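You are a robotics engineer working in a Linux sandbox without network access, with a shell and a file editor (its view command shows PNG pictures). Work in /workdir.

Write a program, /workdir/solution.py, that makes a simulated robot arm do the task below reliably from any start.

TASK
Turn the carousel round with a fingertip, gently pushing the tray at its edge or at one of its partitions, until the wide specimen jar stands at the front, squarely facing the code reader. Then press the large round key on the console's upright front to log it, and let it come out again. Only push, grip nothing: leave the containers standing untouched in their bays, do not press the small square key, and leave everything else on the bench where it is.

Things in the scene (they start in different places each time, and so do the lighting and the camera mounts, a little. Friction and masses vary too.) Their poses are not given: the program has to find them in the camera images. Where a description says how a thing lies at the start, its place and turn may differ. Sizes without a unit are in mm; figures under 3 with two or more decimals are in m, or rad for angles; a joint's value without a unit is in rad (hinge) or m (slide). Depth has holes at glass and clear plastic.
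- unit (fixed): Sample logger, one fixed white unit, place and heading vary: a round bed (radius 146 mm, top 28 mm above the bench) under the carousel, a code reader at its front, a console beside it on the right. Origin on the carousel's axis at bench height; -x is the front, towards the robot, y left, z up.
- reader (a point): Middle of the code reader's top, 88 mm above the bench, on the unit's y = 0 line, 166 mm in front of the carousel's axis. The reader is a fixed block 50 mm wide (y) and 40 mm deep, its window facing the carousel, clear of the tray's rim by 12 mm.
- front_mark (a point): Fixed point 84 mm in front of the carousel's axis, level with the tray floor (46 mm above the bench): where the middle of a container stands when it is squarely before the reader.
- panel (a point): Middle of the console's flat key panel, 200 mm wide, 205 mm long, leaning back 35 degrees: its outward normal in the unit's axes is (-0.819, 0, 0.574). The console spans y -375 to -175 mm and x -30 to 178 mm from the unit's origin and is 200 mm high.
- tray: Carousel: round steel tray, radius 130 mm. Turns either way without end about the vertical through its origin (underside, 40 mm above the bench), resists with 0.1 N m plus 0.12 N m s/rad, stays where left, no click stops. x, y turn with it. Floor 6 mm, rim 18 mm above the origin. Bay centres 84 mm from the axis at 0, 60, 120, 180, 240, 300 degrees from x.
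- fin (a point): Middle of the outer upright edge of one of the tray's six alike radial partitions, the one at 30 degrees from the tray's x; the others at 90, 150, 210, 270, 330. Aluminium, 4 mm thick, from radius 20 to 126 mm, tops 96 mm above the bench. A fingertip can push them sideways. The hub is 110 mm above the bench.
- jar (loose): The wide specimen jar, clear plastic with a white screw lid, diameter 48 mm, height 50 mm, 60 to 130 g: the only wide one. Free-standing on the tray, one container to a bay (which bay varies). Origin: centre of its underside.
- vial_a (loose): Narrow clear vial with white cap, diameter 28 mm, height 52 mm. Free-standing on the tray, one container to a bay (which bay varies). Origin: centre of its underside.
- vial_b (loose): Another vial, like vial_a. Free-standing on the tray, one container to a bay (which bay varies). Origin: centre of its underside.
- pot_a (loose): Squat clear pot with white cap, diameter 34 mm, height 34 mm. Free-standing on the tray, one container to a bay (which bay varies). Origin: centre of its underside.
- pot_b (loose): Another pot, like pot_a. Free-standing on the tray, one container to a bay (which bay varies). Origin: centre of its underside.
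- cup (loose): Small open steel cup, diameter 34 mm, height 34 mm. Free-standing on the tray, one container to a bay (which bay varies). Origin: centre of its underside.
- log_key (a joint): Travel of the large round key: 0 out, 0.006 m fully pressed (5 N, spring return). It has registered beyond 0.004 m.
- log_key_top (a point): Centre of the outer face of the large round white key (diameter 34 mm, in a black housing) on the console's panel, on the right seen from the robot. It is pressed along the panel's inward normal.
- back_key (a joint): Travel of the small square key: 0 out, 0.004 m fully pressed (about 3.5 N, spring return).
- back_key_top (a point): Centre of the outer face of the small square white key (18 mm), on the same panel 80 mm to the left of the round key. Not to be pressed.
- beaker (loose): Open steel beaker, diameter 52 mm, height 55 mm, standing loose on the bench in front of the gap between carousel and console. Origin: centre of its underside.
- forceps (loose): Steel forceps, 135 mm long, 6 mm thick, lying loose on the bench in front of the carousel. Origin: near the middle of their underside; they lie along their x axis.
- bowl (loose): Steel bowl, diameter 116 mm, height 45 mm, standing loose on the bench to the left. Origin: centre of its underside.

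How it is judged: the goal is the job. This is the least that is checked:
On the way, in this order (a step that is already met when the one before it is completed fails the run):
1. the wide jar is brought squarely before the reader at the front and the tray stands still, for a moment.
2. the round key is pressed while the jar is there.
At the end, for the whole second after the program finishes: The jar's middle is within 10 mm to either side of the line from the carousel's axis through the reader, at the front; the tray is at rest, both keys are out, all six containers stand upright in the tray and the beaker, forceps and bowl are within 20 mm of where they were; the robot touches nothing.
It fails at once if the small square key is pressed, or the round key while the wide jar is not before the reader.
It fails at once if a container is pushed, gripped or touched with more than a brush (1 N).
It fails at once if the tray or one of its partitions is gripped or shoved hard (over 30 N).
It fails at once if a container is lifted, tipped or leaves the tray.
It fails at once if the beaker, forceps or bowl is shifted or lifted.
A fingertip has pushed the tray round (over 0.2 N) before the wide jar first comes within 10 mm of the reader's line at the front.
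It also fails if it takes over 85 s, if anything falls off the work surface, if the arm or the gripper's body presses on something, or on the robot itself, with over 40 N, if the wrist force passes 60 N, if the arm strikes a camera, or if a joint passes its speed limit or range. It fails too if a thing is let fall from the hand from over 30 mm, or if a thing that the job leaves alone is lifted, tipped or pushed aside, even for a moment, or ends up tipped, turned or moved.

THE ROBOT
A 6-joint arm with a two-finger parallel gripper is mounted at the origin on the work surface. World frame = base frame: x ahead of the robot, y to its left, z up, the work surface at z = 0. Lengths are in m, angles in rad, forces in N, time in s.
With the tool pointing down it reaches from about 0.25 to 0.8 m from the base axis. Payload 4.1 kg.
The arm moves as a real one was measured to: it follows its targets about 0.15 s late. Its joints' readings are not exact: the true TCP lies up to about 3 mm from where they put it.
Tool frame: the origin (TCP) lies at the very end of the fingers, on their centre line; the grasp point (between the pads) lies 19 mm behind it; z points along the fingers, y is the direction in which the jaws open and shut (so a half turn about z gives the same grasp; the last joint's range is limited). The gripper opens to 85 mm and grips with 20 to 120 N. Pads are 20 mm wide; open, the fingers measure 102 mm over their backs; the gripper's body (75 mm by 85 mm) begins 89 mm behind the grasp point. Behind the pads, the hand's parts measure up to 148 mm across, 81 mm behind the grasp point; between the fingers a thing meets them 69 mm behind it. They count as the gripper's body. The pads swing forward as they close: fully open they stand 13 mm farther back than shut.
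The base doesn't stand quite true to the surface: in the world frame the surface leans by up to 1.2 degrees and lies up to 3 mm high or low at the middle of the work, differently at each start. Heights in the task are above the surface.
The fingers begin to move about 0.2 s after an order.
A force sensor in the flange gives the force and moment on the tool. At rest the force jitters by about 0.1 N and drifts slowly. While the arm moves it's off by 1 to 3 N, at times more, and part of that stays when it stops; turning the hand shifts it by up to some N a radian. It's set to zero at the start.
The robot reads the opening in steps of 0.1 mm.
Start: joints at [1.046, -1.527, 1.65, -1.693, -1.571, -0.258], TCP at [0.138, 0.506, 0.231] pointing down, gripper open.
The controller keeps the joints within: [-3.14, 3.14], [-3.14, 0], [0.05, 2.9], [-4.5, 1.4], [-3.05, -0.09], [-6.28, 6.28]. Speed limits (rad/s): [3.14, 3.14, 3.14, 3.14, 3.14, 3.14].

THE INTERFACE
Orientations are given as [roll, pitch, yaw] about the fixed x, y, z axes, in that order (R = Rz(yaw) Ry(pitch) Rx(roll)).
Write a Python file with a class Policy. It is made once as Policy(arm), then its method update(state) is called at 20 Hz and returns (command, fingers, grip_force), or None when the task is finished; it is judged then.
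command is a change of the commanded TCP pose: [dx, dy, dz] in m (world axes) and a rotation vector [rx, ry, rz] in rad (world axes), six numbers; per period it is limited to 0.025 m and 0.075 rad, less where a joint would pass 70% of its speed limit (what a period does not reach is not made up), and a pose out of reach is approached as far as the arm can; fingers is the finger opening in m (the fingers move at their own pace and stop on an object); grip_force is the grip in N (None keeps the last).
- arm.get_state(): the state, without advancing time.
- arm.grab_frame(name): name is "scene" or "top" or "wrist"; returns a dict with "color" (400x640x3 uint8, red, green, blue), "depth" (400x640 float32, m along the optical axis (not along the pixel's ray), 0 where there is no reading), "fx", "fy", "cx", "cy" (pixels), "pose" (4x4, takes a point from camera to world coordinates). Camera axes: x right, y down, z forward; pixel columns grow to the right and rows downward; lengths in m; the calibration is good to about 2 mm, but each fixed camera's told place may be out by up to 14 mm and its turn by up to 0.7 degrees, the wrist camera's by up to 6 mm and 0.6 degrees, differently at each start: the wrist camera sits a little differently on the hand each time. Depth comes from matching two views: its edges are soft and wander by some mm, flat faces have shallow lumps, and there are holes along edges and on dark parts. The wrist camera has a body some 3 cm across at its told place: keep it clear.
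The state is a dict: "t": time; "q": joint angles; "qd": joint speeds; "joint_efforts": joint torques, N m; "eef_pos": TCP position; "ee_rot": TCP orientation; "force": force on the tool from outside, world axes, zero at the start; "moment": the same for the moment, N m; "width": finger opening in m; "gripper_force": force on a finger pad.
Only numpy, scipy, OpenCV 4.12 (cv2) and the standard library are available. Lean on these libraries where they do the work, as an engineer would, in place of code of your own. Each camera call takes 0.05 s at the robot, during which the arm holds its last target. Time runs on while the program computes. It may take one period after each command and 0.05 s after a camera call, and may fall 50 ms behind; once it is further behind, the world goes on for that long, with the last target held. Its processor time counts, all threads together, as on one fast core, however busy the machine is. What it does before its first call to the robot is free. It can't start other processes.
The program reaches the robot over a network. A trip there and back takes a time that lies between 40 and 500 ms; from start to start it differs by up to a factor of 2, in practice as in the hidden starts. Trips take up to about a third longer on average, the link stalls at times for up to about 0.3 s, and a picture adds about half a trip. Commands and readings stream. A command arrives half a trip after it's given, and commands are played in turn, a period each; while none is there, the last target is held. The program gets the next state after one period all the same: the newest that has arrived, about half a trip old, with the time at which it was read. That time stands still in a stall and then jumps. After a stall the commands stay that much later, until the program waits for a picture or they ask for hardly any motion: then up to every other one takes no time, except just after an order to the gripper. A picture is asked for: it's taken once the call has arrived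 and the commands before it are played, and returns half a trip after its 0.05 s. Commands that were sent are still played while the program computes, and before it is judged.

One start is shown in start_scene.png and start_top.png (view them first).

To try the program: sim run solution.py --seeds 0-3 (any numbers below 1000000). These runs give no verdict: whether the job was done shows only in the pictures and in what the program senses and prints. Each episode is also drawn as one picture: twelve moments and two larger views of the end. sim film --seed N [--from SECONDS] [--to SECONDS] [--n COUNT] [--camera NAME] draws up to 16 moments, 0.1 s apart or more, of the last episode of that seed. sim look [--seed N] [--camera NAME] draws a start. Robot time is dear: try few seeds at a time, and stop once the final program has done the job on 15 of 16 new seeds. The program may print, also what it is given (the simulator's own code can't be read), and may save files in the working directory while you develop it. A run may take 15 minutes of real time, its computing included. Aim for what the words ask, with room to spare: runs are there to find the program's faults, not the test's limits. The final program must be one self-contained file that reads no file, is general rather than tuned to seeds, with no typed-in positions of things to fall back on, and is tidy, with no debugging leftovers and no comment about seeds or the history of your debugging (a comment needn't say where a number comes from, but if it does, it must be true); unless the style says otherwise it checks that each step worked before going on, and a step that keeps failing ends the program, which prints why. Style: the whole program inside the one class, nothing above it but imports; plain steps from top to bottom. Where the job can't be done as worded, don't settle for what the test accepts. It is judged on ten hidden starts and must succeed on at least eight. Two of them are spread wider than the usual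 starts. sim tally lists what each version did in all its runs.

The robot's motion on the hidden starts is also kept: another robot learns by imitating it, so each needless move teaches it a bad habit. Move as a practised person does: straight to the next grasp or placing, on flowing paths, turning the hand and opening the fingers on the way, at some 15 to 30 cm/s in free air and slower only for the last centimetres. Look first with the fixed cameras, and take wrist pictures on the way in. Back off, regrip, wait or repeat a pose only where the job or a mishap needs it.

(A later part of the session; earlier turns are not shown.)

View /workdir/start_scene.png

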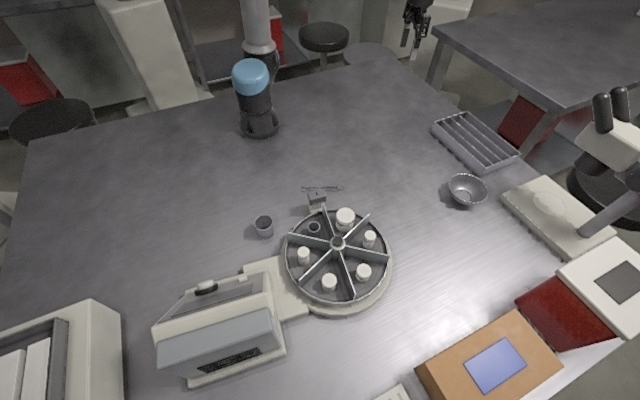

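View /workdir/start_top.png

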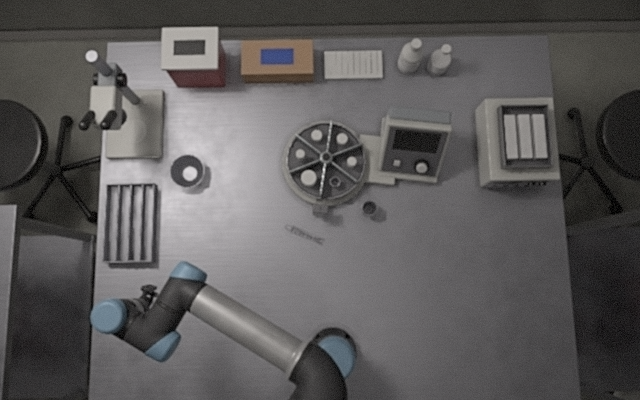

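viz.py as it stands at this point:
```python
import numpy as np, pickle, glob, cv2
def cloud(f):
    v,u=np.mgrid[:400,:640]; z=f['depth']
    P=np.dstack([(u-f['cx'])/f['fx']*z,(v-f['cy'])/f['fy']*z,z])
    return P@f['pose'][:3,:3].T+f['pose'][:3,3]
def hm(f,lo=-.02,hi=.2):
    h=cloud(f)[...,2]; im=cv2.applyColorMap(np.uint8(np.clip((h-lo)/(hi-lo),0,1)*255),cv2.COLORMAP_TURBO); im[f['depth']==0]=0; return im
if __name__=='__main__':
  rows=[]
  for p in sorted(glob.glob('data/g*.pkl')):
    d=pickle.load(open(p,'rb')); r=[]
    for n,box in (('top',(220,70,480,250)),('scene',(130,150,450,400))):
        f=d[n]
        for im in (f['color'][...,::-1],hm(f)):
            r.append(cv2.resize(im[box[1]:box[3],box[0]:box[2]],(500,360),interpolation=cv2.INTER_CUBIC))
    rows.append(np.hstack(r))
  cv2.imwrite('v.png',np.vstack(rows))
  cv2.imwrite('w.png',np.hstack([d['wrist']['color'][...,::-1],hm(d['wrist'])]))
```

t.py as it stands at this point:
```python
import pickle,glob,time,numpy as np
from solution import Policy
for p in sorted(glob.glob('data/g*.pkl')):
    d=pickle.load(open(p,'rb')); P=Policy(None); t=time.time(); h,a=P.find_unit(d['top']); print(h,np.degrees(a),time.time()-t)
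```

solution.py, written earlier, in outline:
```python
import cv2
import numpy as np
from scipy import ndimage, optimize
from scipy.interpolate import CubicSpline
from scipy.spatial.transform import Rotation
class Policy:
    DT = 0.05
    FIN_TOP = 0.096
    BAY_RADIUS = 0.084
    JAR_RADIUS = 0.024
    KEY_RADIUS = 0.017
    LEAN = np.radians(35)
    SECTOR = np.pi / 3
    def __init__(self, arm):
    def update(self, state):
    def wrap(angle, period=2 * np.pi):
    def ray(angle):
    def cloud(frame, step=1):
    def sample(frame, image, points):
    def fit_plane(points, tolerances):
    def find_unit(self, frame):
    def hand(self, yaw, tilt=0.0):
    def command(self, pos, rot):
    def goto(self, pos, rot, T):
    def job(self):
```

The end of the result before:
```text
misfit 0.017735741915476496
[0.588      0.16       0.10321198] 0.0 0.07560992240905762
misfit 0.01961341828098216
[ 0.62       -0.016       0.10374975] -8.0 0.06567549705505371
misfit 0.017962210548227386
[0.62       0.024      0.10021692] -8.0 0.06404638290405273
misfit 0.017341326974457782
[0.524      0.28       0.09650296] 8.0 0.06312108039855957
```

```bash
cd /workdir; sim run solution.py --seeds 4-6; ls data pics; cat > v2.py <<'E'
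import numpy as np, pickle, glob, cv2
from viz import hm
rows=[]
for p in sorted(glob.glob('data/e*.pkl')):
    d=pickle.load(open(p,'rb'))
    rows.append(np.hstack([d[n]['color'][...,::-1] for n in ('w1','w2','w3')]))
    rows.append(np.hstack([hm(d[n],0.02,.16) for n in ('w1','w2','w3')]))
cv2.imwrite('v.png',np.vstack(rows[:4])); cv2.imwrite('w.png',np.vstack(rows[4:]))
E
python3 v2.py
```

View /workdir/v.png

View /workdir/w.png

```text
seed 4: ran (9.89 s)
  peaks (forces smoothed over 0.04 s; joint_speed as a share of its limit): {'wrist_N': 1.51, 'joint_speed': 0.24}
  printed:
    misfit 0.018625346972637104
    [0.604     0.016     0.0864599] -8.0
    w1 3.5333 [-0.24 -1.45  1.6  -1.72 -1.57 -0.61] [-0.24  3.62  0.14] 0.0
    w2 5.1583 [-0.32 -1.53  1.94 -1.98 -1.57 -0.68] [ 0.01  3.41 -0.1 ] 0.0
    w3 8.4583 [-1.2  -1.42  2.53 -3.28 -0.77 -0.8 ] [ 0.08  5.01 -2.83] 0.0
seed 5: ran (9.61 s)
  peaks (forces smoothed over 0.04 s; joint_speed as a share of its limit): {'wrist_N': 0.5, 'joint_speed': 0.22}
  printed:
    misfit 0.018328674513395586
    [0.612      0.104      0.08862844] -4.0
    w1 3.525 [-0.09 -1.41  1.55 -1.71 -1.57 -0.52] [ 2.3  -0.04 -0.52] 0.0
    w2 4.95 [-0.16 -1.5   1.9  -1.97 -1.57 -0.59] [2.15 0.14 0.18] 0.0
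    w3 8.2083 [-1.03 -1.44  2.58 -3.39 -0.83 -0.69] [-2.19 -0.6  -0.11] 0.0
seed 6: ran (9.81 s)
  peaks (forces smoothed over 0.04 s; joint_speed as a share of its limit): {'wrist_N': 1.64, 'joint_speed': 0.24}
  printed:
    misfit 0.020399353969712358
    [0.604      0.016      0.09530585] -4.0
    w1 3.65 [-0.25 -1.45  1.58 -1.7  -1.57 -0.68] [ 1.87 -2.51 -0.37] 0.0
    w2 5.1083 [-0.34 -1.53  1.91 -1.96 -1.57 -0.77] [ 2.44 -2.53 -0.16] 0.0
    w3 8.3917 [-1.18 -1.41  2.44 -3.17 -0.75 -0.86] [ 1.65 -3.88  3.73] 0.0
seed 4 drawn, picture: /workdir/pics/film_7_4.png
seed 5 drawn, picture: /workdir/pics/film_7_5.png
seed 6 drawn, picture: /workdir/pics/film_7_6.png
3 run
data:
e516.pkl
e604.pkl
g0_867.pkl
g1_870.pkl
g2_865.pkl
g3_868.pkl

pics:
film_7_4.png
film_7_5.png
film_7_6.png
Traceback (most recent call last):
  File "/workdir/v2.py", line 8, in <module>
    cv2.imwrite('v.png',np.vstack(rows[:4])); cv2.imwrite('w.png',np.vstack(rows[4:]))
                                                                  ~~~~~~~~~^^^^^^^^^^
ValueError: need at least one array to concatenate
```

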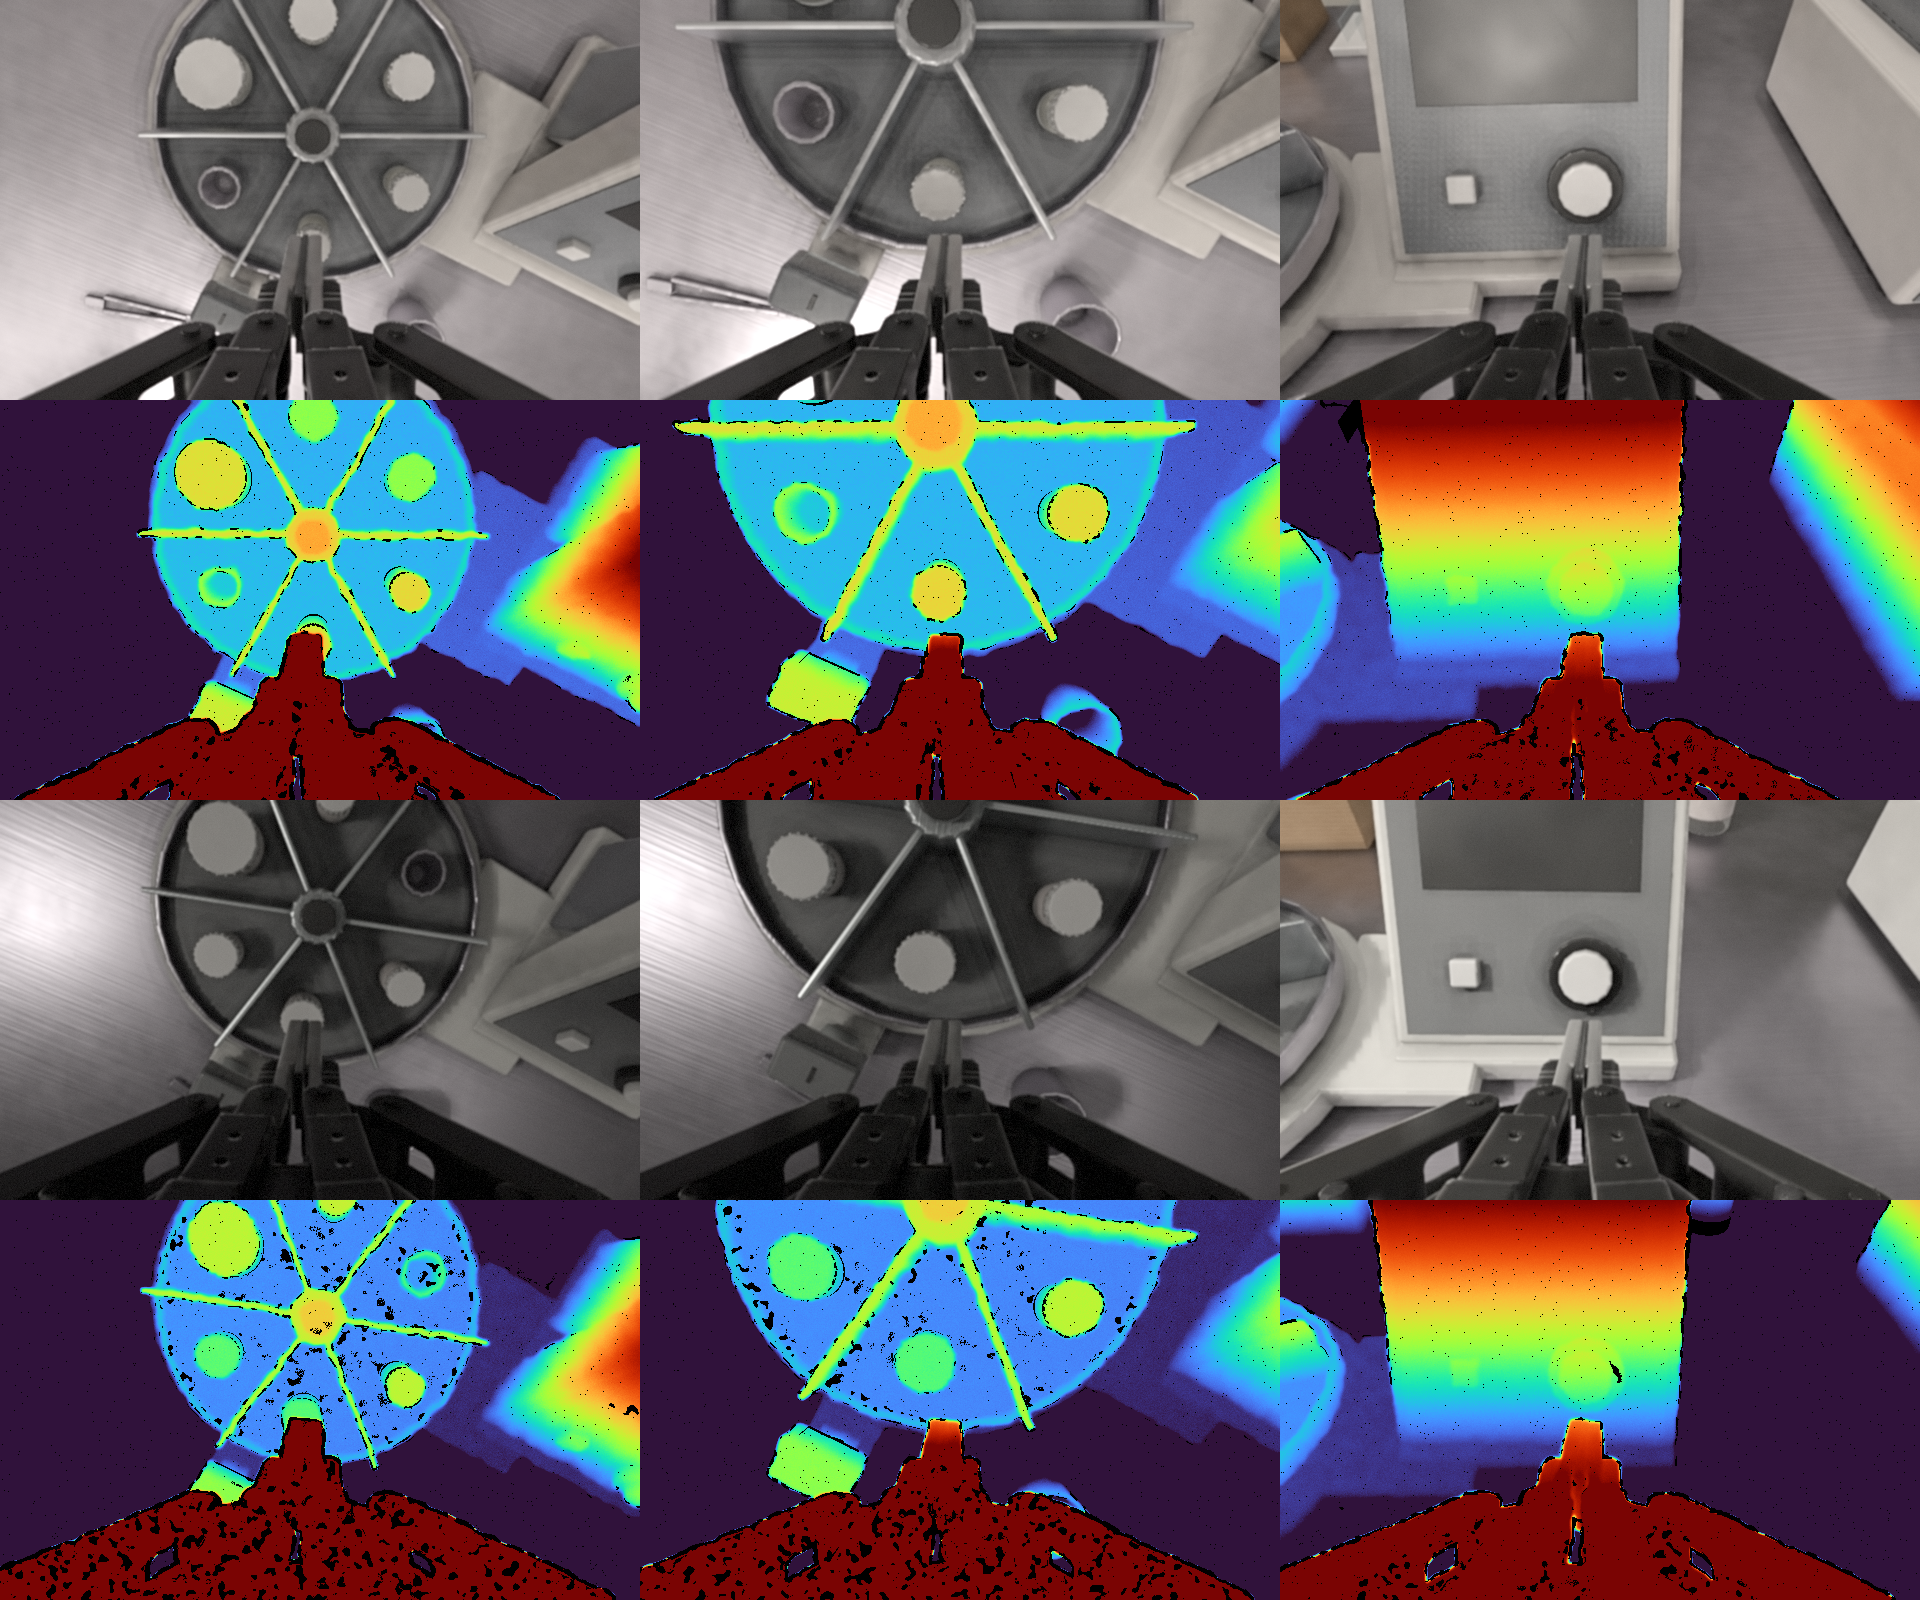

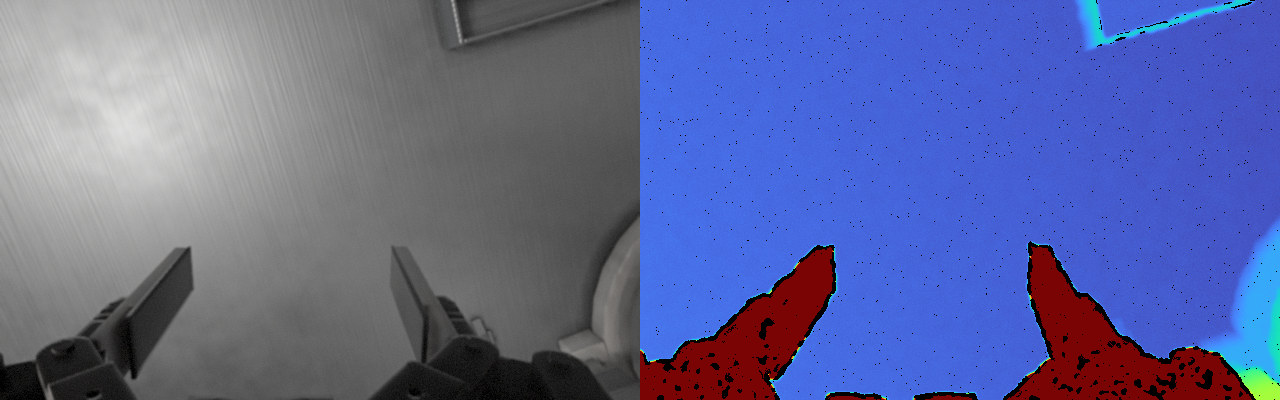

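```bash
cd /workdir; cat > a.py <<'E'
import numpy as np, pickle, glob, cv2
from solution import Policy as P
from scipy.spatial.transform import Rotation as Ro
np.set_printoptions(precision=1,suppress=True,linewidth=170)
ims=[]
for p in sorted(glob.glob('data/e*.pkl')):
    d=pickle.load(open(p,'rb'))
    for n in ('w1','w2','w3'):
        f=d[n]; pos,R=f['cmd']; st=f['state']
        print(n,'cam in tool',(f['pose'][:3,3]-pos)@R*1e3,'state-cmd',(st['eef_pos']-pos)*1e3, np.degrees(Ro.from_matrix(R.T@f['pose'][:3,:3]).as_euler('xyz')))
        L=(P.cloud(f)-pos)@R*1e3
        k=(np.abs(L[:,0])<30)&(np.abs(L[:,1])<25)&(L[:,2]>-45)&(L[:,2]<15); L=L[k]
        if n!='w2':
          for z in range(-44,12,4):
            s=L[(L[:,2]>=z)&(L[:,2]<z+4)]
            if len(s)>3: print('  ',z,len(s),np.percentile(s[:,0],[5,50,95]),np.percentile(s[:,1],[2,50,98]))
        ims.append(cv2.resize(f['color'][205:305,255:355,::-1],None,fx=4,fy=4,interpolation=cv2.INTER_CUBIC))
    f=d['w3'];pos,R=f['cmd'];L=(P.cloud(f)-pos)@R*1e3
    s=L[(np.abs(L[:,0]-10)<60)&(np.abs(L[:,1]+30)<75)&(L[:,2]>40)&(L[:,2]<130)]
    pl=P.fit_plane(s,(20,8,4,2,2)); print(pl*[57.3,57.3,1]); h=s[:,:2]@pl[:2]+pl[2]-s[:,2]
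    c=s[h>np.percentile(h,96)].mean(0);print(c); r=np.hypot(*(s[:,:2]-c[:2]).T)
    print(np.array([np.median(h[(r>=a)&(r<a+2)]) for a in range(0,36,2)]))
cv2.imwrite('v.png',np.vstack([np.hstack(ims[:3]),np.hstack(ims[3:])]))
E
python3 a.py
```

View /workdir/v.png

View /workdir/pics/film_7_4.png

```text
w1 cam in tool [  68.7    3.6 -188.5] state-cmd [-0.6  0.6 -0.1] [-13.6  -0.   89.6]
   -44 168 [-3.9  7.9  8.3] [-15.   -2.5  11. ]
   -40 154 [-3.1  7.7  8.3] [-18.9  -2.7  11.1]
   -36 166 [-1.6  7.8  8.3] [-17.8  -3.    7.2]
   -32 126 [-1.6  7.8  8.4] [-18.9  -2.8   3.5]
   -28 118 [-3.4  7.9  8.3] [-17.5  -3.    4.2]
   -24 102 [3.2 7.7 8.4] [-12.6  -3.5   3.4]
   -20 98 [-5.5  7.7  8.2] [-21.9  -3.1   3.9]
   -16 98 [-9.5  7.5  8. ] [-18.6  -3.9   3.9]
   -12 69 [-12.4   7.4   7.9] [-17.9  -3.2   9.8]
   -8 33 [-10.6   6.2   7.3] [-15.6  -4.2   3.6]
   -4 28 [-14.2   5.3   6. ] [-10.8  -1.8   9.2]
   0 7 [-14.2   3.9   4.9] [-22.6  -5.    3.4]
   4 16 [-5.7  2.7  3.7] [-12.3  -5.5   3.8]
   8 16 [-5.3  1.6  2.9] [-12.2  -1.7   3.4]
w2 cam in tool [  73.7    9.8 -193.6] state-cmd [0.4 0.2 0.7] [-13.6  -0.   90. ]
w3 cam in tool [  71.6    7.6 -188.1] state-cmd [-0.1  0.4 -0.1] [-14.1  -0.1  89.8]
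   -44 185 [-11.6   9.4  10. ] [-13.5   0.8  14.6]
   -40 161 [1.6 9.4 9.9] [-12.6   0.3  14.2]
   -36 149 [3.9 9.3 9.9] [-7.1 -0.2  7. ]
   -32 142 [ 1.9  9.4 10.1] [-7.3  0.7 13.3]
   -28 123 [-0.4  9.6 10.1] [-7.4  0.9 15.5]
   -24 108 [-4.5  9.5 10. ] [-13.3  -0.1  14.6]
   -20 91 [-5.6  9.4 10.1] [-15.6   1.    8.8]
   -16 98 [1.4 9.2 9.8] [-7.2  0.9  7.3]
   -12 62 [-3.3  8.9  9.4] [-10.4  -0.6   7.3]
   -8 38 [-1.7  7.6  8.5] [-10.8  -0.6   6.6]
   -4 22 [-1.2  6.4  7.6] [-7.8  2.5  7.1]
   0 16 [-0.3  5.4  6.4] [-8.5 -3.3  6.2]
   4 10 [-4.4  2.3  4.9] [-7.4  4.6  7.2]
   8 8 [-2.8 -0.6  2.3] [-9.1 -7.8  6.8]
[ 0.8  1.8 90.7]
[ 9.5 -2.6 68.5]
[21.7 21.3 21.3 21.5 21.4 21.4 21.  20.6 17.3 12.3 11.3 10.7  6.6  1.   0.1  0.1  0.   0.1]
w1 cam in tool [  68.3    4.2 -188.6] state-cmd [-0.8  0.8 -0.1] [-13.6  -0.   89.6]
   -44 210 [-4.9 11.7 12.4] [-21.5  -2.7  11.2]
   -40 181 [-7.8 11.7 12.5] [-14.9  -2.9  14.7]
   -36 169 [ 2.  11.9 12.8] [-16.2  -3.4  11.1]
   -32 167 [ 0.6 12.2 12.8] [-14.4  -2.1  11.3]
   -28 128 [ 3.5 12.2 12.8] [-14.9  -3.3   4.1]
   -24 96 [-6.2 12.1 12.7] [-14.3  -3.7  12.1]
   -20 109 [-4.4 12.  12.6] [-16.7  -3.1  10.7]
   -16 93 [-2.5 11.9 12.6] [-19.8  -3.6   4.5]
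   -12 107 [ 0.4 11.9 12.6] [-12.9  -2.4  11.3]
   -8 80 [ 8.5 12.  12.7] [-9.9 -2.4  7.5]
   -4 36 [-6.1 11.5 12.4] [-20.7  -4.7   3.7]
   0 18 [-9.5 10.8 11.8] [-15.3  -3.2  10.8]
   4 21 [-9.7  9.1 10.2] [-16.3  -6.9  10.7]
   8 14 [-4.4  8.6  9.6] [-15.7  -1.    3.9]
w2 cam in tool [  73.8    9.8 -193.6] state-cmd [0.7 0.3 1.1] [-13.6  -0.   90. ]
w3 cam in tool [  71.6    7.6 -188.1] state-cmd [-0.   0.4 -0.1] [-14.1  -0.1  89.8]
   -44 242 [ 2.4 13.4 14.2] [-14.6   0.5  13.6]
   -40 201 [-0.1 13.7 14.3] [-13.7   0.7  13.7]
   -36 185 [-2.6 13.9 14.6] [-15.   -1.   12.7]
   -32 162 [ 6.5 14.1 14.8] [-11.9   0.3  13. ]
   -28 125 [ 3.1 14.  14.8] [-15.5   0.1  13.6]
   -24 117 [-2.9 13.8 14.6] [-18.3  -0.1  14.4]
   -20 103 [-0.8 13.7 14.3] [-10.2  -0.6  15. ]
   -16 97 [-5.1 13.7 14.2] [-18.5  -0.4  12.7]
   -12 99 [ 2.9 13.6 14.2] [-10.3  -0.    7.6]
   -8 81 [ 6.9 13.6 14.1] [-10.   -0.7   7. ]
   -4 51 [-5.3 12.9 13.9] [-20.1  -1.8   7.3]
   0 28 [-4.9 11.8 13.4] [-13.2  -2.6  10.1]
   4 23 [-6.3 10.5 11.8] [-12.5  -4.2   7.1]
   8 17 [-3.2  9.9 11.3] [-11.2  -2.8  12.3]
[ 0.   0.8 98.4]
[13.5 -3.8 75. ]
[21.5 21.8 21.7 21.7 21.6 21.3 21.2 20.7 17.1 13.1 12.1 11.1 10.2  3.3  0.6  0.1 -0.   0. ]
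```

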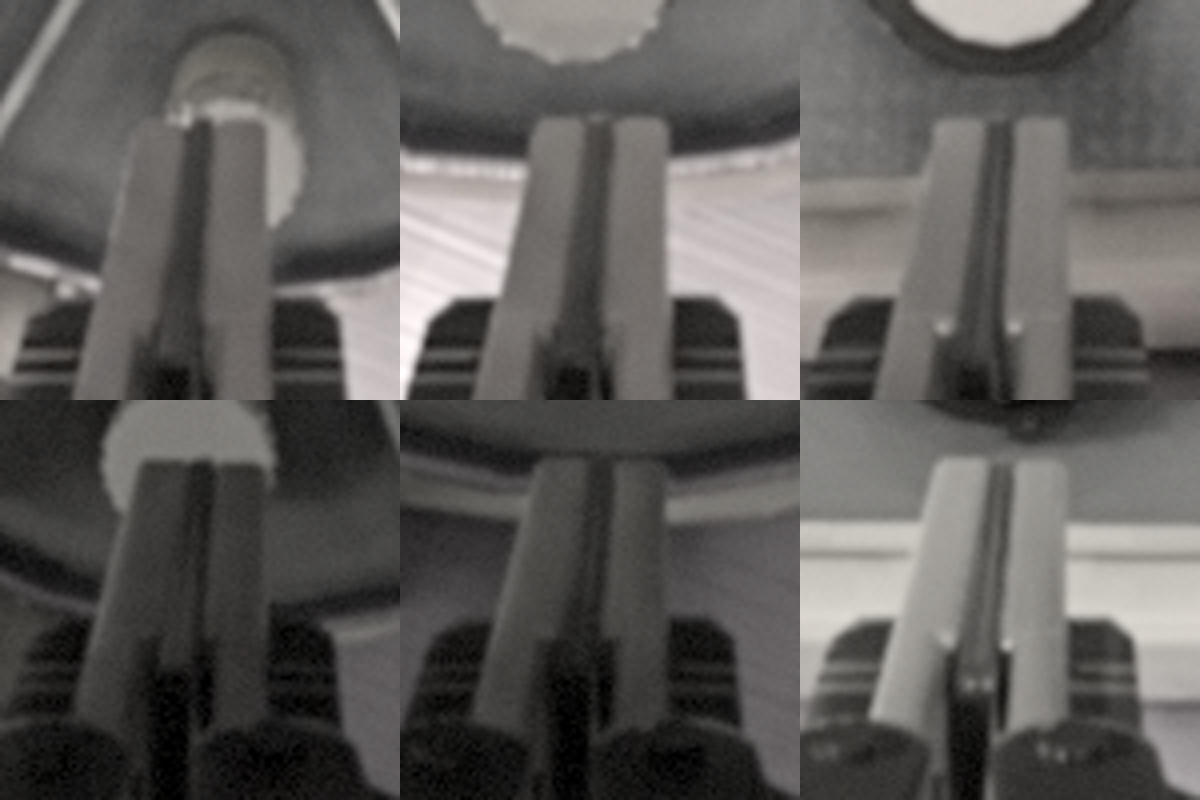

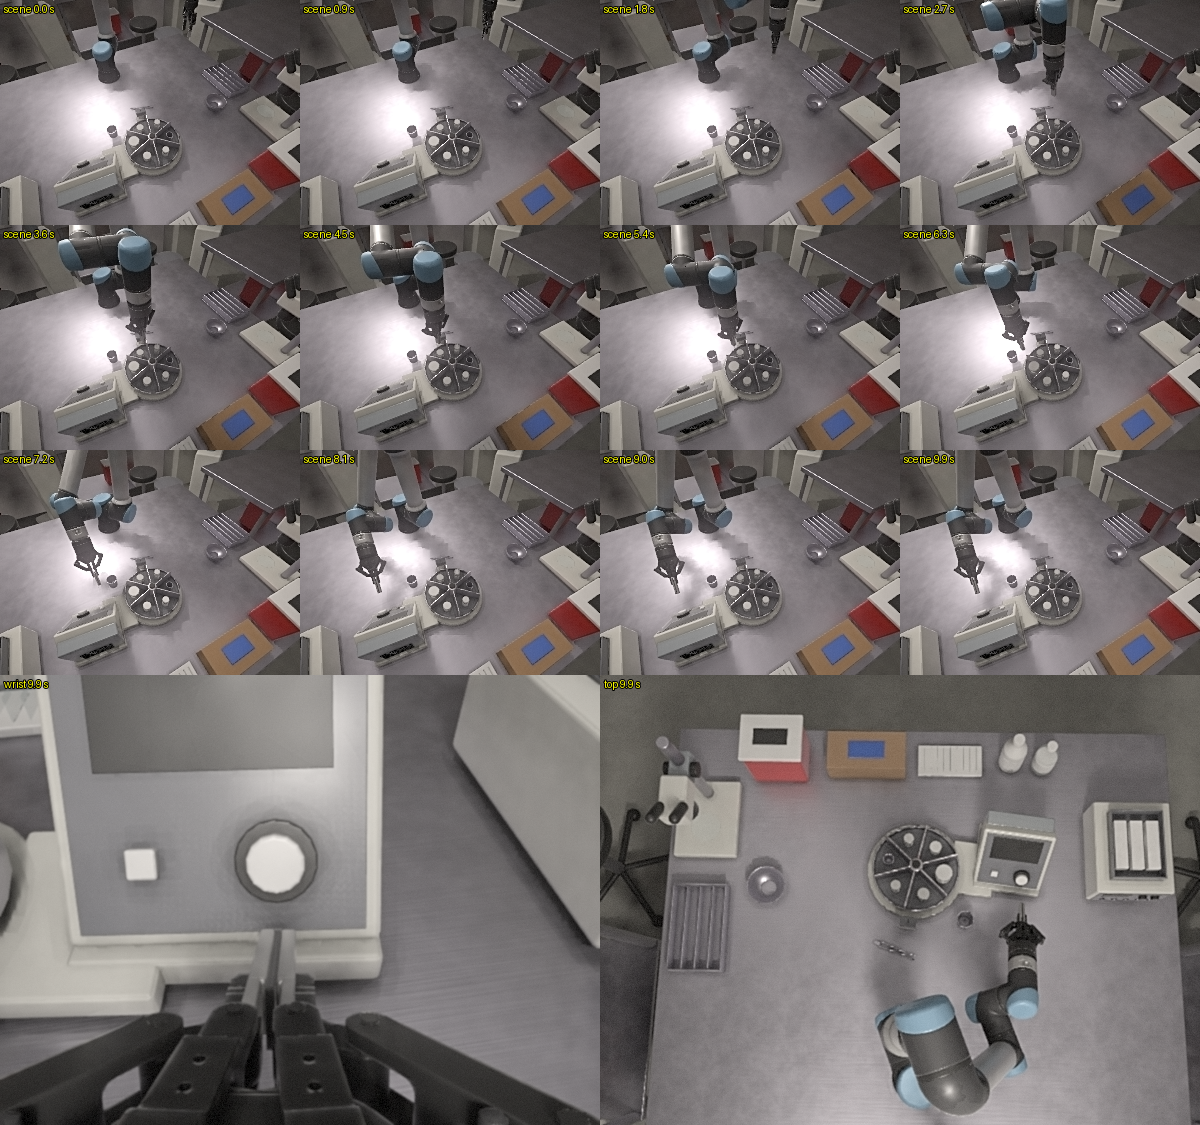

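```bash
cd /workdir; cat > solution.py <<'E'
import cv2
import numpy as np
from scipy import ndimage, optimize, signal
from scipy.spatial.transform import Rotation


class Policy:
    """Turns the carousel with a fingertip until the wide jar faces the reader, then presses the round key.

    A hand pose is [x, y, z, yaw, tilt]; tilt swings the fingers forward from straight down.
    The "hub" is the point of the carousel's axis that is level with the partitions' tops.
    """

    PERIOD = 0.05
    UP = np.array([0.0, 0.0, 1.0])

    # The sample logger
    SECTOR = np.pi / 3
    FIN_TOP = 0.096
    FIN_HALF = 0.002
    FLOOR = 0.046
    BAY_RADIUS = 0.084
    JAR_RADIUS = 0.024
    PANEL_LEAN = np.radians(35)
    KEY_RADIUS = 0.017
    KEY_TRAVEL = 0.006

    # The shut fingertips: half their width (tool x) and half their thickness (tool y)
    TIP_HALF_WIDTH = 0.0105
    TIP_HALF_THICK = 0.008

    # The way of working
    PUSH_RADIUS = 0.116
    PUSH_DEPTH = 0.018
    ENTRY_GAP = 0.010
    PRESS_TILT = np.radians(35)
    STANDOFF = 0.055
    FREE_SPEED = 0.28
    TURN_RATE = 1.2
    JAR_TOLERANCE = 0.006
    FORCE_LIMIT = 25.0
    TRIES = 3

    class Failure(Exception):
        """A step that did not work."""

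    def __init__(self, arm):
        cv2.setNumThreads(1)
        self.arm = arm
        self.steps = self.job()

    def update(self, state):
        self.state = state
        try:
            return next(self.steps, None)
        except self.Failure as reason:
            print(f"Stopped: {reason}")
            return None

    # ------------------------------------------------------------------ the job

    def job(self):
        start = Rotation.from_euler("xyz", self.state["ee_rot"])
        self.pose = np.r_[self.state["eef_pos"], self.state["ee_rot"][2], 0.0]
        self.target = self.state["eef_pos"].copy(), start

        # 1. Note where the wrist camera sits on the hand, and survey the bench from above.
        tool = np.eye(4)
        tool[:3, :3], tool[:3, 3] = start.as_matrix(), self.state["eef_pos"]
        self.mount = np.linalg.inv(tool) @ self.arm.grab_frame("wrist")["pose"]
        top = self.arm.grab_frame("top")
        top_hub, heading = self.find_unit(top)
        top_hub, phase = self.find_fins(top, top_hub)
        heading = self.find_heading(top, top_hub, heading)
        top_key = self.find_key_from_above(top, top_hub, heading)
        jar = self.find_jar(top, top_hub, phase)
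        hub = top_hub

        # 2. Turn the jar to the front, go on to the key, and make sure from above that the jar is there.
        for _ in range(self.TRIES):
            hub = yield from self.turn_tray(hub, heading, phase, jar)
            yield from self.go_before_key(top_key + hub - top_hub, heading)
            top = self.arm.grab_frame("top")
            top_hub, phase = self.find_fins(top, top_hub)
            jar = self.find_jar(top, top_hub, phase)
            miss = self.BAY_RADIUS * self.wrap(jar - heading - np.pi)
            if abs(miss) < self.JAR_TOLERANCE:
                break
        else:
            raise self.Failure(f"the jar is still {miss * 1000:.0f} mm from the reader's line")

        # 3. Press the round key and let it come out.
        key, normal = self.find_key(self.wrist_view(), top_key + hub - top_hub, heading)
        yield from self.press_key(key, normal, heading)
        print(f"Done: jar logged, {miss * 1000:+.1f} mm from the reader's line.")

    def turn_tray(self, hub, heading, phase, jar):
        """Pushes one partition round until the jar is at the front. Returns the hub as the wrist saw it."""
        turn = self.wrap(heading + np.pi - jar)
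        side = np.sign(turn)
        fin = self.choose_fin(heading, phase, jar, turn)

        # Shut the fingers on the way and take a close look from above the bay.
        over_bay = self.beside_fin(hub - 0.015 * self.ray(fin), fin, side, self.ENTRY_GAP, 0.09)
        yield from self.move((over_bay, self.FREE_SPEED), blend=0.7)
        hub, close_phase = self.fit_tray(self.wrist_view(), hub, phase)
        fin += self.wrap(close_phase - phase, self.SECTOR)

        # Dip in beside the partition, meet it softly and carry it round, the hand turning with it.
        height = -self.PUSH_DEPTH
        path = [(self.beside_fin(hub, fin, side, self.ENTRY_GAP, 0.025), 0.18),
                (self.beside_fin(hub, fin, side, self.ENTRY_GAP, height), 0.10)]
        for done in np.linspace(0, abs(turn), int(abs(turn) / 0.04) + 2):
            speed = min(0.13, 0.04 + 0.4 * min(done, abs(turn) - done))
            path.append((self.beside_fin(hub, fin + side * done, side, 0, height), speed))
        yield from self.move(*path, blend=0.35)

        # The way out: off the partition and up over the containers.
        self.way_out = [(self.beside_fin(hub, fin + turn, side, 0.004, height + 0.004), 0.05),
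                        (self.beside_fin(hub, fin + turn, side, 0.006, 0.045), 0.18)]
        return hub

    def choose_fin(self, heading, phase, jar, turn):
        """The partition whose sweep lies most to the front, with the finger clear of the console and the jar's bay."""
        fins = heading + (phase - heading + self.SECTOR * np.arange(6)) % (2 * np.pi)
        bays = fins - np.sign(turn) * self.SECTOR / 2
        usable = (np.abs(self.wrap(bays - jar)) > self.SECTOR / 2) & (fins + max(turn, 0) - heading < np.radians(275))
        return min(fins[usable], key=lambda fin: abs(fin + turn / 2 - heading - np.radians(175)))

    def beside_fin(self, hub, fin, side, gap, height):
        """Hand pose with the back of one finger `gap` behind the partition at bearing `fin`, camera inward."""
        behind = side * (self.FIN_HALF + self.TIP_HALF_THICK + gap) * self.ray(fin + np.pi / 2)
        return np.r_[hub + self.PUSH_RADIUS * self.ray(fin) - behind + height * self.UP, fin - np.pi, 0.0]

    def go_before_key(self, key, heading):
        before = self.at_key(key + self.STANDOFF * self.panel_normal(heading), heading)
        across = (self.way_out[-1][0] + 2 * before) / 3
        across[2] = self.way_out[-1][0][2]
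        yield from self.move(*self.way_out, (across, self.FREE_SPEED), (before, 0.22), blend=0.45)

    def at_key(self, point, heading):
        """Hand pose with the fingertips' leading edge at `point`."""
        edge = self.orientation(heading, self.PRESS_TILT).apply([self.TIP_HALF_WIDTH, 0, 0])
        return np.r_[point - edge, heading, self.PRESS_TILT]

    def press_key(self, key, normal, heading):
        origin = self.at_key(key, heading)[:3]
        self.log = []
        yield from self.move((self.at_key(key + 0.010 * normal, heading), 0.12), blend=0.35)
        depth = -0.010
        while depth < 0.015:
            s = (origin - self.state["eef_pos"]) @ normal
            f = self.state["force"] @ normal
            self.log.append((self.state['t'], depth, s, f))
            if s < -0.0085: base = f
            if f - base > 11: break
            depth = max(depth, min(depth + 0.0003, s + 0.002))
            yield self.command(self.at_key(key - depth * normal, heading))
        for c in self.move((self.at_key(key + 0.04 * normal, heading), 0.12), blend=0.35):
            self.log.append((self.state['t'], (origin - self.pose[:3]) @ normal, (origin - self.state["eef_pos"]) @ normal, self.state["force"] @ normal))
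            yield c

    # ------------------------------------------------------------------ motion

    def move(self, *legs, blend):
        """Flows through the (pose, speed) legs with corners rounded over `blend` seconds, and stops at the last."""
        poses = np.array([self.pose] + [pose for pose, _ in legs])
        changes = np.diff(poses, axis=0)
        durations = np.maximum(np.linalg.norm(changes[:, :3], axis=1) / [speed for _, speed in legs],
                               np.linalg.norm(changes[:, 3:], axis=1) / self.TURN_RATE)
        times = np.r_[0, np.cumsum(durations)]
        ticks = np.arange(-blend, times[-1] + blend + self.PERIOD, self.PERIOD)
        window = signal.windows.hann(round(blend / self.PERIOD) + 2)[1:-1]
        window /= window.sum()
        track = [np.convolve(np.interp(ticks, times, column), window, "valid") for column in poses.T]
        for pose in np.transpose(track)[2:]:
            yield self.command(pose)

    def command(self, pose):
        position, rotation = pose[:3], self.orientation(*pose[3:])
        change = np.r_[position - self.target[0], (rotation * self.target[1].inv()).as_rotvec()]
        self.pose, self.target = pose, (position, rotation)
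        return change, 0.0, 20.0

    # ------------------------------------------------------------------ the top camera

    def find_unit(self, frame):
        """Rough hub and heading, by matching the unit's shape to a height map of the bench."""
        cell, corner, shape = 0.008, np.array([0.1, -0.8]), (125, 200)
        points = self.cloud(frame, step=2)
        index = np.rint((points[:, :2] - corner) / cell).astype(int)
        inside = np.all((index >= 0) & (index < shape), axis=1) & (points[:, 2] > -0.05)
        points, index = points[inside], index[inside]
        bench = self.fit_plane(points[points[:, 2] < 0.04][::5], (0.03, 0.015, 0.008, 0.008))
        heights = np.full(shape, -1.0, np.float32)
        np.maximum.at(heights, tuple(index.T), points[:, 2] - points[:, :2] @ bench[:2] - bench[2])
        nearest = ndimage.distance_transform_edt(heights == -1, return_distances=False, return_indices=True)
        heights = np.clip(heights[tuple(nearest)], 0, 0.22)

        grid_x, grid_y = np.mgrid[-32:33, -54:30] * cell
        matches = []
        for heading in np.radians(np.arange(-48, 49, 4)):
            x = grid_x * np.cos(heading) + grid_y * np.sin(heading)
            y = grid_y * np.cos(heading) - grid_x * np.sin(heading)
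            radius = np.hypot(x, y)
            reader = (np.abs(x + 0.166) < 0.02) & (np.abs(y) < 0.025)
            console = (np.abs(y + 0.275) < 0.1) & (x > -0.03)
            panel = np.minimum(0.2, 0.03 + (x + 0.03) / np.tan(self.PANEL_LEAN))
            model = np.select([radius < 0.022, radius < 0.13, reader, radius < 0.146, console],
                              [0.1, 0.065, 0.085, 0.03, panel])
            mask = (radius < 0.2) | ((np.abs(y + 0.275) < 0.125) & (x > -0.07) & (x < 0.12))
            cost = cv2.matchTemplate(heights, np.float32(model), cv2.TM_SQDIFF, mask=np.float32(mask))
            lowest, _, (column, row), _ = cv2.minMaxLoc(cost)
            matches.append((lowest / mask.sum(), heading, row, column))
        misfit, heading, row, column = min(matches)
        if misfit > 0.035 ** 2:
            raise self.Failure("the sample logger is not to be seen from above")
        centre = corner + cell * np.array([row, column]) - [grid_x[0, 0], grid_y[0, 0]]
        return np.r_[centre, centre @ bench[:2] + bench[2] + self.FIN_TOP], heading

    def find_fins(self, frame, hub):
        """Hub and bearing of one partition, from the six-armed star of bright, raised lines."""
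        grey, height = self.grey(frame), self.height_image(frame)
        radii = np.arange(0.030, 0.123, 0.004)[:, None, None]

        def ridge(guess):
            bearings = guess[2] + self.SECTOR * np.arange(6)
            line = hub + np.r_[guess[:2], 0] + radii * self.ray(bearings)
            across = np.array([-1, 0, 1])[:, None, None, None] * self.ray(bearings + np.pi / 2)
            bright = self.sample(frame, grey, line + 0.006 * across).mean(axis=(1, 2))
            raised = self.sample(frame, height, line + 0.012 * across).mean(axis=(1, 2))
            return (bright / bright.mean() + raised / 0.1) @ [-0.5, 1, -0.5]

        phase = max(np.arange(0, self.SECTOR, 0.03), key=lambda phase: ridge([0, 0, phase]))
        shifts = np.arange(-0.009, 0.01, 0.003)
        guess = max(([x, y, phase + d] for x in shifts for y in shifts for d in (-0.04, 0, 0.04)), key=ridge)
        best = self.climb(ridge, guess, [0.002, 0.002, 0.02])
        self.dbg_fin = ridge(best)
        return hub + np.r_[best[:2], 0], best[2]

    def find_heading(self, frame, hub, heading):
        """Exact heading: the one at which the console's level edges line up best with the unit's y axis."""
        grey = self.grey(frame)
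        x, y = np.mgrid[-0.07:0.09:0.001, -0.075:0.076:0.005]
        middle = hub + Rotation.from_euler("z", heading).apply([0.03, -0.275, 0.02])

        def sharpness(angle):
            points = middle + x[..., None] * self.ray(angle) + y[..., None] * self.ray(angle + np.pi / 2)
            return np.square(np.diff(self.sample(frame, grey, points).mean(axis=1))).sum()

        angles = heading + np.radians(np.arange(-7, 7.1, 0.25))
        return angles[np.argmax(ndimage.gaussian_filter1d([sharpness(angle) for angle in angles], 2))]

    def find_jar(self, frame, hub, phase):
        """Bearing of the wide jar: the bay with a white disc of its size at its lid's height."""
        grey, height = self.grey(frame), self.height_image(frame)
        shifts = np.mgrid[-0.012:0.0121:0.002, -0.012:0.0121:0.002, 0:1].reshape(3, -1).T
        lids = []
        for bay in phase + self.SECTOR * (np.arange(6) + 0.5):
            centres = hub + self.BAY_RADIUS * self.ray(bay) + shifts
            contrast = self.disc_contrast(frame, grey, centres, self.JAR_RADIUS)
            centre = centres[np.argmax(contrast)]
            raised = self.ring(frame, height, centre, 0.016).mean() - (hub[2] - self.FIN_TOP + self.FLOOR)
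            lids.append((contrast.max() * max(raised, 0), centre))
        lids.sort(key=lambda lid: -lid[0])
        self.dbg_jar = [round(l[0] * 1000, 1) for l in lids]
        if lids[0][0] <= 1.3 * lids[1][0]:
            raise self.Failure("the wide jar cannot be told from the other containers")
        centre = lids[0][1]
        x, y = self.climb(lambda xy: self.disc_contrast(frame, grey, np.r_[xy, hub[2]], self.JAR_RADIUS),
                          centre[:2], [0.001, 0.001]) - hub[:2]
        return np.arctan2(y, x)

    def find_key_from_above(self, frame, hub, heading):
        """Rough middle of the round key: the white disc in a dark ring on the console's panel."""
        normal, left = self.panel_normal(heading), self.ray(heading + np.pi / 2)
        upward = np.cross(left, normal)
        upward *= np.sign(upward[2])
        a, b = np.mgrid[-0.09:0.09:0.003, -0.085:0.085:0.003].reshape(2, -1, 1)
        middle = hub + Rotation.from_euler("z", heading).apply([0.03, -0.275, 0.02])
        centres = middle + 0.02 * normal + a * upward + b * left
        contrast = self.disc_contrast(frame, self.grey(frame), centres, self.KEY_RADIUS, (upward, left))
        self.dbg_key = contrast.max()
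        return centres[np.argmax(contrast)]

    # ------------------------------------------------------------------ the wrist camera

    def wrist_view(self):
        """World points from a wrist picture, shifted so that the fingertips in it lie where they really are."""
        frame = self.arm.grab_frame("wrist")
        tool = frame["pose"] @ np.linalg.inv(self.mount)
        points = self.cloud(frame)
        local = (points - tool[:3, 3]) @ tool[:3, :3]
        pads = local[(np.abs(local[:, :2]) < 0.025).all(axis=1) & (np.abs(local[:, 2] + 0.022) < 0.008)]
        face = pads[np.abs(pads[:, 0] - np.median(pads[:, 0])) < 0.0015] if len(pads) else pads
        if len(face) < 50:
            raise self.Failure("the shut fingertips are not in the wrist picture")
        error = np.array([np.median(face[:, 0]) - self.TIP_HALF_WIDTH, np.percentile(face[:, 1], [10, 90]).mean(), 0])
        self.dbg_err = error
        return points[local[:, 2] > 0.02] - tool[:3, :3] @ error

    def fit_tray(self, points, hub, phase):
        """Exact hub and partition bearing from close-up points."""
        reach = np.linalg.norm(points[:, :2] - hub[:2], axis=1)
        floor = np.median(points[reach < 0.09, 2])
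        fin_top = floor + self.FIN_TOP - self.FLOOR
        tops = points[(reach < 0.17) & (np.abs(points[:, 2] - fin_top) < 0.008), :2]

        def offsets(guess, points):
            """Each point's distance along and across its nearest partition."""
            x, y = (points - guess[:2]).T
            angle = self.wrap(np.arctan2(y, x) - guess[2], self.SECTOR)
            return np.hypot(x, y) * np.cos(angle), np.hypot(x, y) * np.sin(angle)

        def on_fins(guess, points, margin):
            along, across = offsets(guess, points)
            return (along > 0.03) & (along < 0.128) & (np.abs(across) < margin)

        sparse = tops[::max(1, len(tops) // 400)]
        shifts = np.arange(-0.044, 0.045, 0.004)
        guess = max((np.r_[hub[:2] + [x, y], phase] for x in shifts for y in shifts),
                    key=lambda guess: on_fins(guess, sparse, 0.004).sum())
        for margin in (0.008, 0.005):
            fins = tops[on_fins(guess, tops, margin)]
            if len(fins) < 300:
                raise self.Failure("the partitions are not in the wrist picture")
            fit = optimize.least_squares(lambda guess: offsets(guess, fins)[1], guess, x_scale=[1, 1, 10])
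            guess = fit.x
        self.dbg_fit = (len(fins), np.std(fit.fun), 2e-3 * np.sqrt(np.diag(np.linalg.inv(fit.jac.T @ fit.jac))))
        return np.r_[guess[:2], fin_top], guess[2]

    def find_key(self, points, rough, heading):
        """Middle of the round key's face and the panel's outward normal from close-up points."""
        axes = Rotation.from_euler("yz", [self.PANEL_LEAN - np.pi / 2, heading]).as_matrix()
        local = (points - rough) @ axes
        local = local[(np.abs(local) < [0.06, 0.05, 0.05]).all(axis=1)]
        if len(local) < 1000:
            raise self.Failure("the key panel is not in the wrist picture")
        panel = self.fit_plane(local[::4], (0.006, 0.003, 0.002))
        proud = local[:, 2] - local[:, :2] @ panel[:2] - panel[2]
        face = local[np.abs(proud - np.percentile(proud, 96)) < 0.003]
        middle = np.percentile(face, [5, 95], axis=0).mean(axis=0)
        radius = np.percentile(np.linalg.norm(face - middle, axis=1), 95)
        self.dbg_face = (radius, middle, np.degrees(panel[:2]))
        if abs(radius - self.KEY_RADIUS) > 0.004:
            raise self.Failure("the round key is not in the wrist picture")
        middle[2] = np.median(face[:, 2])
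        normal = axes @ np.r_[-panel[:2], 1]
        return rough + axes @ middle, normal / np.linalg.norm(normal)

    # ------------------------------------------------------------------ small tools

    @staticmethod
    def wrap(angle, period=2 * np.pi):
        return (angle + period / 2) % period - period / 2

    @staticmethod
    def ray(bearing):
        return np.stack([np.cos(bearing), np.sin(bearing), np.zeros_like(bearing)], axis=-1)

    @staticmethod
    def orientation(yaw, tilt):
        return Rotation.from_euler("xyz", [np.pi, -tilt, yaw])

    def panel_normal(self, heading):
        return np.sin(self.PANEL_LEAN) * self.UP - np.cos(self.PANEL_LEAN) * self.ray(heading)

    @staticmethod
    def grey(frame):
        return cv2.cvtColor(frame["color"], cv2.COLOR_RGB2GRAY).astype(np.float32) + 1

    @staticmethod
    def point_image(frame, step=1):
        rows, columns = frame["depth"].shape
        v, u = np.mgrid[:rows:step, :columns:step]
        rays = np.dstack([(u - frame["cx"]) / frame["fx"], (v - frame["cy"]) / frame["fy"], np.ones(u.shape)])
        return (rays * frame["depth"][::step, ::step, None]) @ frame["pose"][:3, :3].T + frame["pose"][:3, 3]

    def cloud(self, frame, step=1):
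        return self.point_image(frame, step)[frame["depth"][::step, ::step] > 0]

    def height_image(self, frame):
        """World z of every pixel, holes filled from their nearest neighbours."""
        nearest = ndimage.distance_transform_edt(frame["depth"] == 0, return_distances=False, return_indices=True)
        return self.point_image(frame)[..., 2][tuple(nearest)]

    @staticmethod
    def sample(frame, image, points):
        """The image's values where the world points appear in it."""
        x, y, z = np.moveaxis((points - frame["pose"][:3, 3]) @ frame["pose"][:3, :3], -1, 0)
        pixels = [y / z * frame["fy"] + frame["cy"], x / z * frame["fx"] + frame["cx"]]
        return ndimage.map_coordinates(image, pixels, order=1, mode="nearest")

    def ring(self, frame, image, centres, radius, axes=((1, 0, 0), (0, 1, 0))):
        circle = self.ray(np.linspace(0, 2 * np.pi, 24, endpoint=False))[:, :2] @ np.array(axes)
        return self.sample(frame, image, centres[..., None, :] + radius * circle)

    def disc_contrast(self, frame, grey, centres, radius, axes=((1, 0, 0), (0, 1, 0))):
        """How much brighter it is just inside than just outside a circle, all the way round."""
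        inside = self.ring(frame, grey, centres, radius - 0.0035, axes)
        outside = self.ring(frame, grey, centres, radius + 0.0035, axes)
        contrast = (inside - outside) / (inside + outside)
        return contrast.mean(axis=-1) - 0.5 * contrast.std(axis=-1)

    @staticmethod
    def fit_plane(points, tolerances):
        """Coefficients of z = a x + b y + c, dropping the points beyond each tolerance in turn."""
        rows = np.c_[points[:, :2], np.ones(len(points))]
        plane = np.array([0, 0, np.median(points[:, 2])])
        for tolerance in tolerances:
            near = np.abs(rows @ plane - points[:, 2]) < tolerance
            plane = np.linalg.lstsq(rows[near], points[near, 2], rcond=None)[0]
        return plane

    @staticmethod
    def climb(score, guess, steps):
        """The nearby maximum of `score`."""
        simplex = np.vstack([guess, guess + np.diag(steps)])
        options = {"initial_simplex": simplex, "xatol": 1e-4, "fatol": np.inf}
        return optimize.minimize(lambda x: -score(x), guess, method="Nelder-Mead", options=options).x
E
cat > t.py <<'E'
import pickle,glob,time,numpy as np
from solution import Policy
from scipy.spatial.transform import Rotation as Ro
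np.set_printoptions(precision=4,suppress=True,linewidth=170)
g=pickle.load(open('data/g0_867.pkl','rb')); T=np.eye(4); T[:3,:3]=Ro.from_euler('xyz',g['state']['ee_rot']).as_matrix(); T[:3,3]=g['state']['eef_pos']
mount=np.linalg.inv(T)@g['wrist']['pose']; print(mount,g['wrist'].keys())
class A:
    def grab_frame(s,n): return s.f
for p in sorted(glob.glob('data/[ge]*.pkl')):
    d=pickle.load(open(p,'rb')); a=A(); P=Policy(a); P.mount=mount; t=time.time(); top=d['top']
    h0,a0=P.find_unit(top); h,ph=P.find_fins(top,h0); hd=P.find_heading(top,h,a0); k=P.find_key_from_above(top,h,hd); j=P.find_jar(top,h,ph)
    print(p,'%.2fs'%(time.time()-t),h,(h-h0)[:2],'head',np.degrees([a0,hd]),'phase %.2f'%np.degrees(ph),'jar %.1f off %.1f'%(np.degrees(P.wrap(hd+np.pi-j)),np.degrees(P.wrap(j-ph-np.pi/6,np.pi/3))))
    print('   key',Ro.from_euler('z',-hd).apply(k-h),'%.2f %.2f'%(P.dbg_key,P.dbg_fin),np.array(P.dbg_jar))
    if 'w1' in d:
        for n in ('w1','w2'):
            a.f=d[n]; t=time.time(); pts=P.wrist_view(); hw,pw=P.fit_tray(pts,h,ph); print('  ',n,'%.2fs'%(time.time()-t),P.dbg_err,hw,'%.2f'%np.degrees(pw),P.dbg_fit)
            q=pts-hw; r=np.hypot(q[:,0],q[:,1]); b=P.wrap(np.arctan2(q[:,1],q[:,0])-hd-np.pi)
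            s=q[(r>.135)&(r<.2)&(abs(b)<.3)&(abs(q[:,2]+.008)<.004)]; print('     reader dev',np.degrees(np.percentile(s@P.ray(hd+1.5*np.pi),[3,97]).mean()/.166),np.percentile(s@P.ray(hd+np.pi),[1,99]))
            s=q[(np.linalg.norm(q[:,:2]-.084*P.ray(j)[:2],axis=1)<.032)&(abs(q[:,2])<.003)]
            if len(s)>500: c=s.mean(0); print('     jar off',np.degrees(P.wrap(np.arctan2(c[1],c[0])-pw-np.pi/6,np.pi/3)),c)
        a.f=d['w3']; kk,nn=P.find_key(P.wrist_view(),k+hw-h,hd); print('   w3',P.dbg_err,P.dbg_face,Ro.from_euler('z',-hd).apply(kk-hw))
E
python3 t.py
```

```text
[[-0.0002 -0.972  -0.2351  0.0701]
 [ 1.     -0.0001 -0.0002  0.0098]
 [ 0.0001 -0.2351  0.972  -0.1885]
 [ 0.      0.      0.      1.    ]] dict_keys(['color', 'depth', 'fx', 'fy', 'cx', 'cy', 'pose'])
data/e516.pkl 0.21s [0.5923 0.0091 0.0953] [-0.0117 -0.0069] head [-4. -2.] phase -5.55 jar 93.3 off 0.2
   key [-0.0019 -0.306   0.0094] 0.23 0.56 [11.7  1.5  1.5  1.1  0.8  0.1]
   w1 0.07s [-0.0012  0.0028  0.    ] [0.5942 0.0173 0.1056] -5.41 (2239, np.float64(0.0008560700580456303), array([0.0001, 0.0001, 0.0005]))
     reader dev -1.1377827098283606 [0.1499 0.1733]
     jar off 0.6866228527519918 [ 0.0068  0.0825 -0.0019]
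   w2 0.07s [-0.0011  0.0026  0.    ] [0.593  0.017  0.1049] -5.20 (5228, np.float64(0.001033021373522694), array([0.    , 0.0001, 0.0004]))
     reader dev 0.2399644204059327 [0.1497 0.1773]
   w3 [-0.0009  0.0027  0.    ] (np.float64(0.015993144187437774), array([-0.0207, -0.0038, -0.0096]), array([-0.6312,  0.2816])) [-0.0059 -0.3098 -0.0131]
data/e604.pkl 0.15s [0.6095 0.1012 0.0886] [-0.0025 -0.0028] head [-4.   -4.75] phase 45.59 jar 99.6 off 0.0
   key [-0.0001 -0.306   0.0118] 0.27 0.66 [10.8  2.8  2.4  1.3  1.1  0.4]
   w1 0.06s [0.0035 0.0026 0.    ] [0.5654 0.1159 0.0961] 46.25 (2299, np.float64(0.0026169981337290774), array([0.0001, 0.0001, 0.0007]))
     reader dev -12.317063401989385 [0.1783 0.1956]
   w2 0.06s [0.0036 0.0024 0.    ] [0.6101 0.1045 0.096 ] 46.59 (3986, np.float64(0.001116787986180482), array([0.0001, 0.0001, 0.0008]))
     reader dev 1.0666317859034042 [0.1508 0.1772]
   w3 [0.0035 0.0024 0.    ] (np.float64(0.016200753333562395), array([-0.0169, -0.0038, -0.0203]), array([0.2817, 1.4989])) [ 0.0068 -0.3098 -0.0137]
data/g0_867.pkl 0.15s [0.5818 0.1578 0.1032] [-0.0062 -0.0022] head [0. 1.] phase 53.88 jar -22.6 off -0.3
   key [ 0.0016 -0.306   0.0143] 0.25 0.69 [15.8  2.4  2.   1.7  1.   0.5]
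data/g1_870.pkl 0.15s [ 0.614  -0.01    0.1037] [-0.006  0.006] head [-8.   -7.75] phase 43.01 jar -140.6 off -0.1
   key [-0.0001 -0.303   0.0118] 0.26 0.67 [13.7  2.8  2.6  1.4  0.5  0.3]
data/g2_865.pkl 0.14s [0.6164 0.0266 0.1002] [-0.0036  0.0026] head [-8.   -9.25] phase 56.31 jar -155.9 off 0.4
   key [-0.0001 -0.306   0.0118] 0.25 0.65 [11.9  2.2  2.1  2.   1.4  0.4]
data/g3_868.pkl 0.16s [0.5232 0.2862 0.0965] [-0.0008  0.0062] head [8.  7.5] phase 11.26 jar -140.5 off -13.3
   key [-0.0088 -0.312  -0.0005] 0.23 0.12 [10.9  1.4  1.   0.8  0.7  0.1]
```

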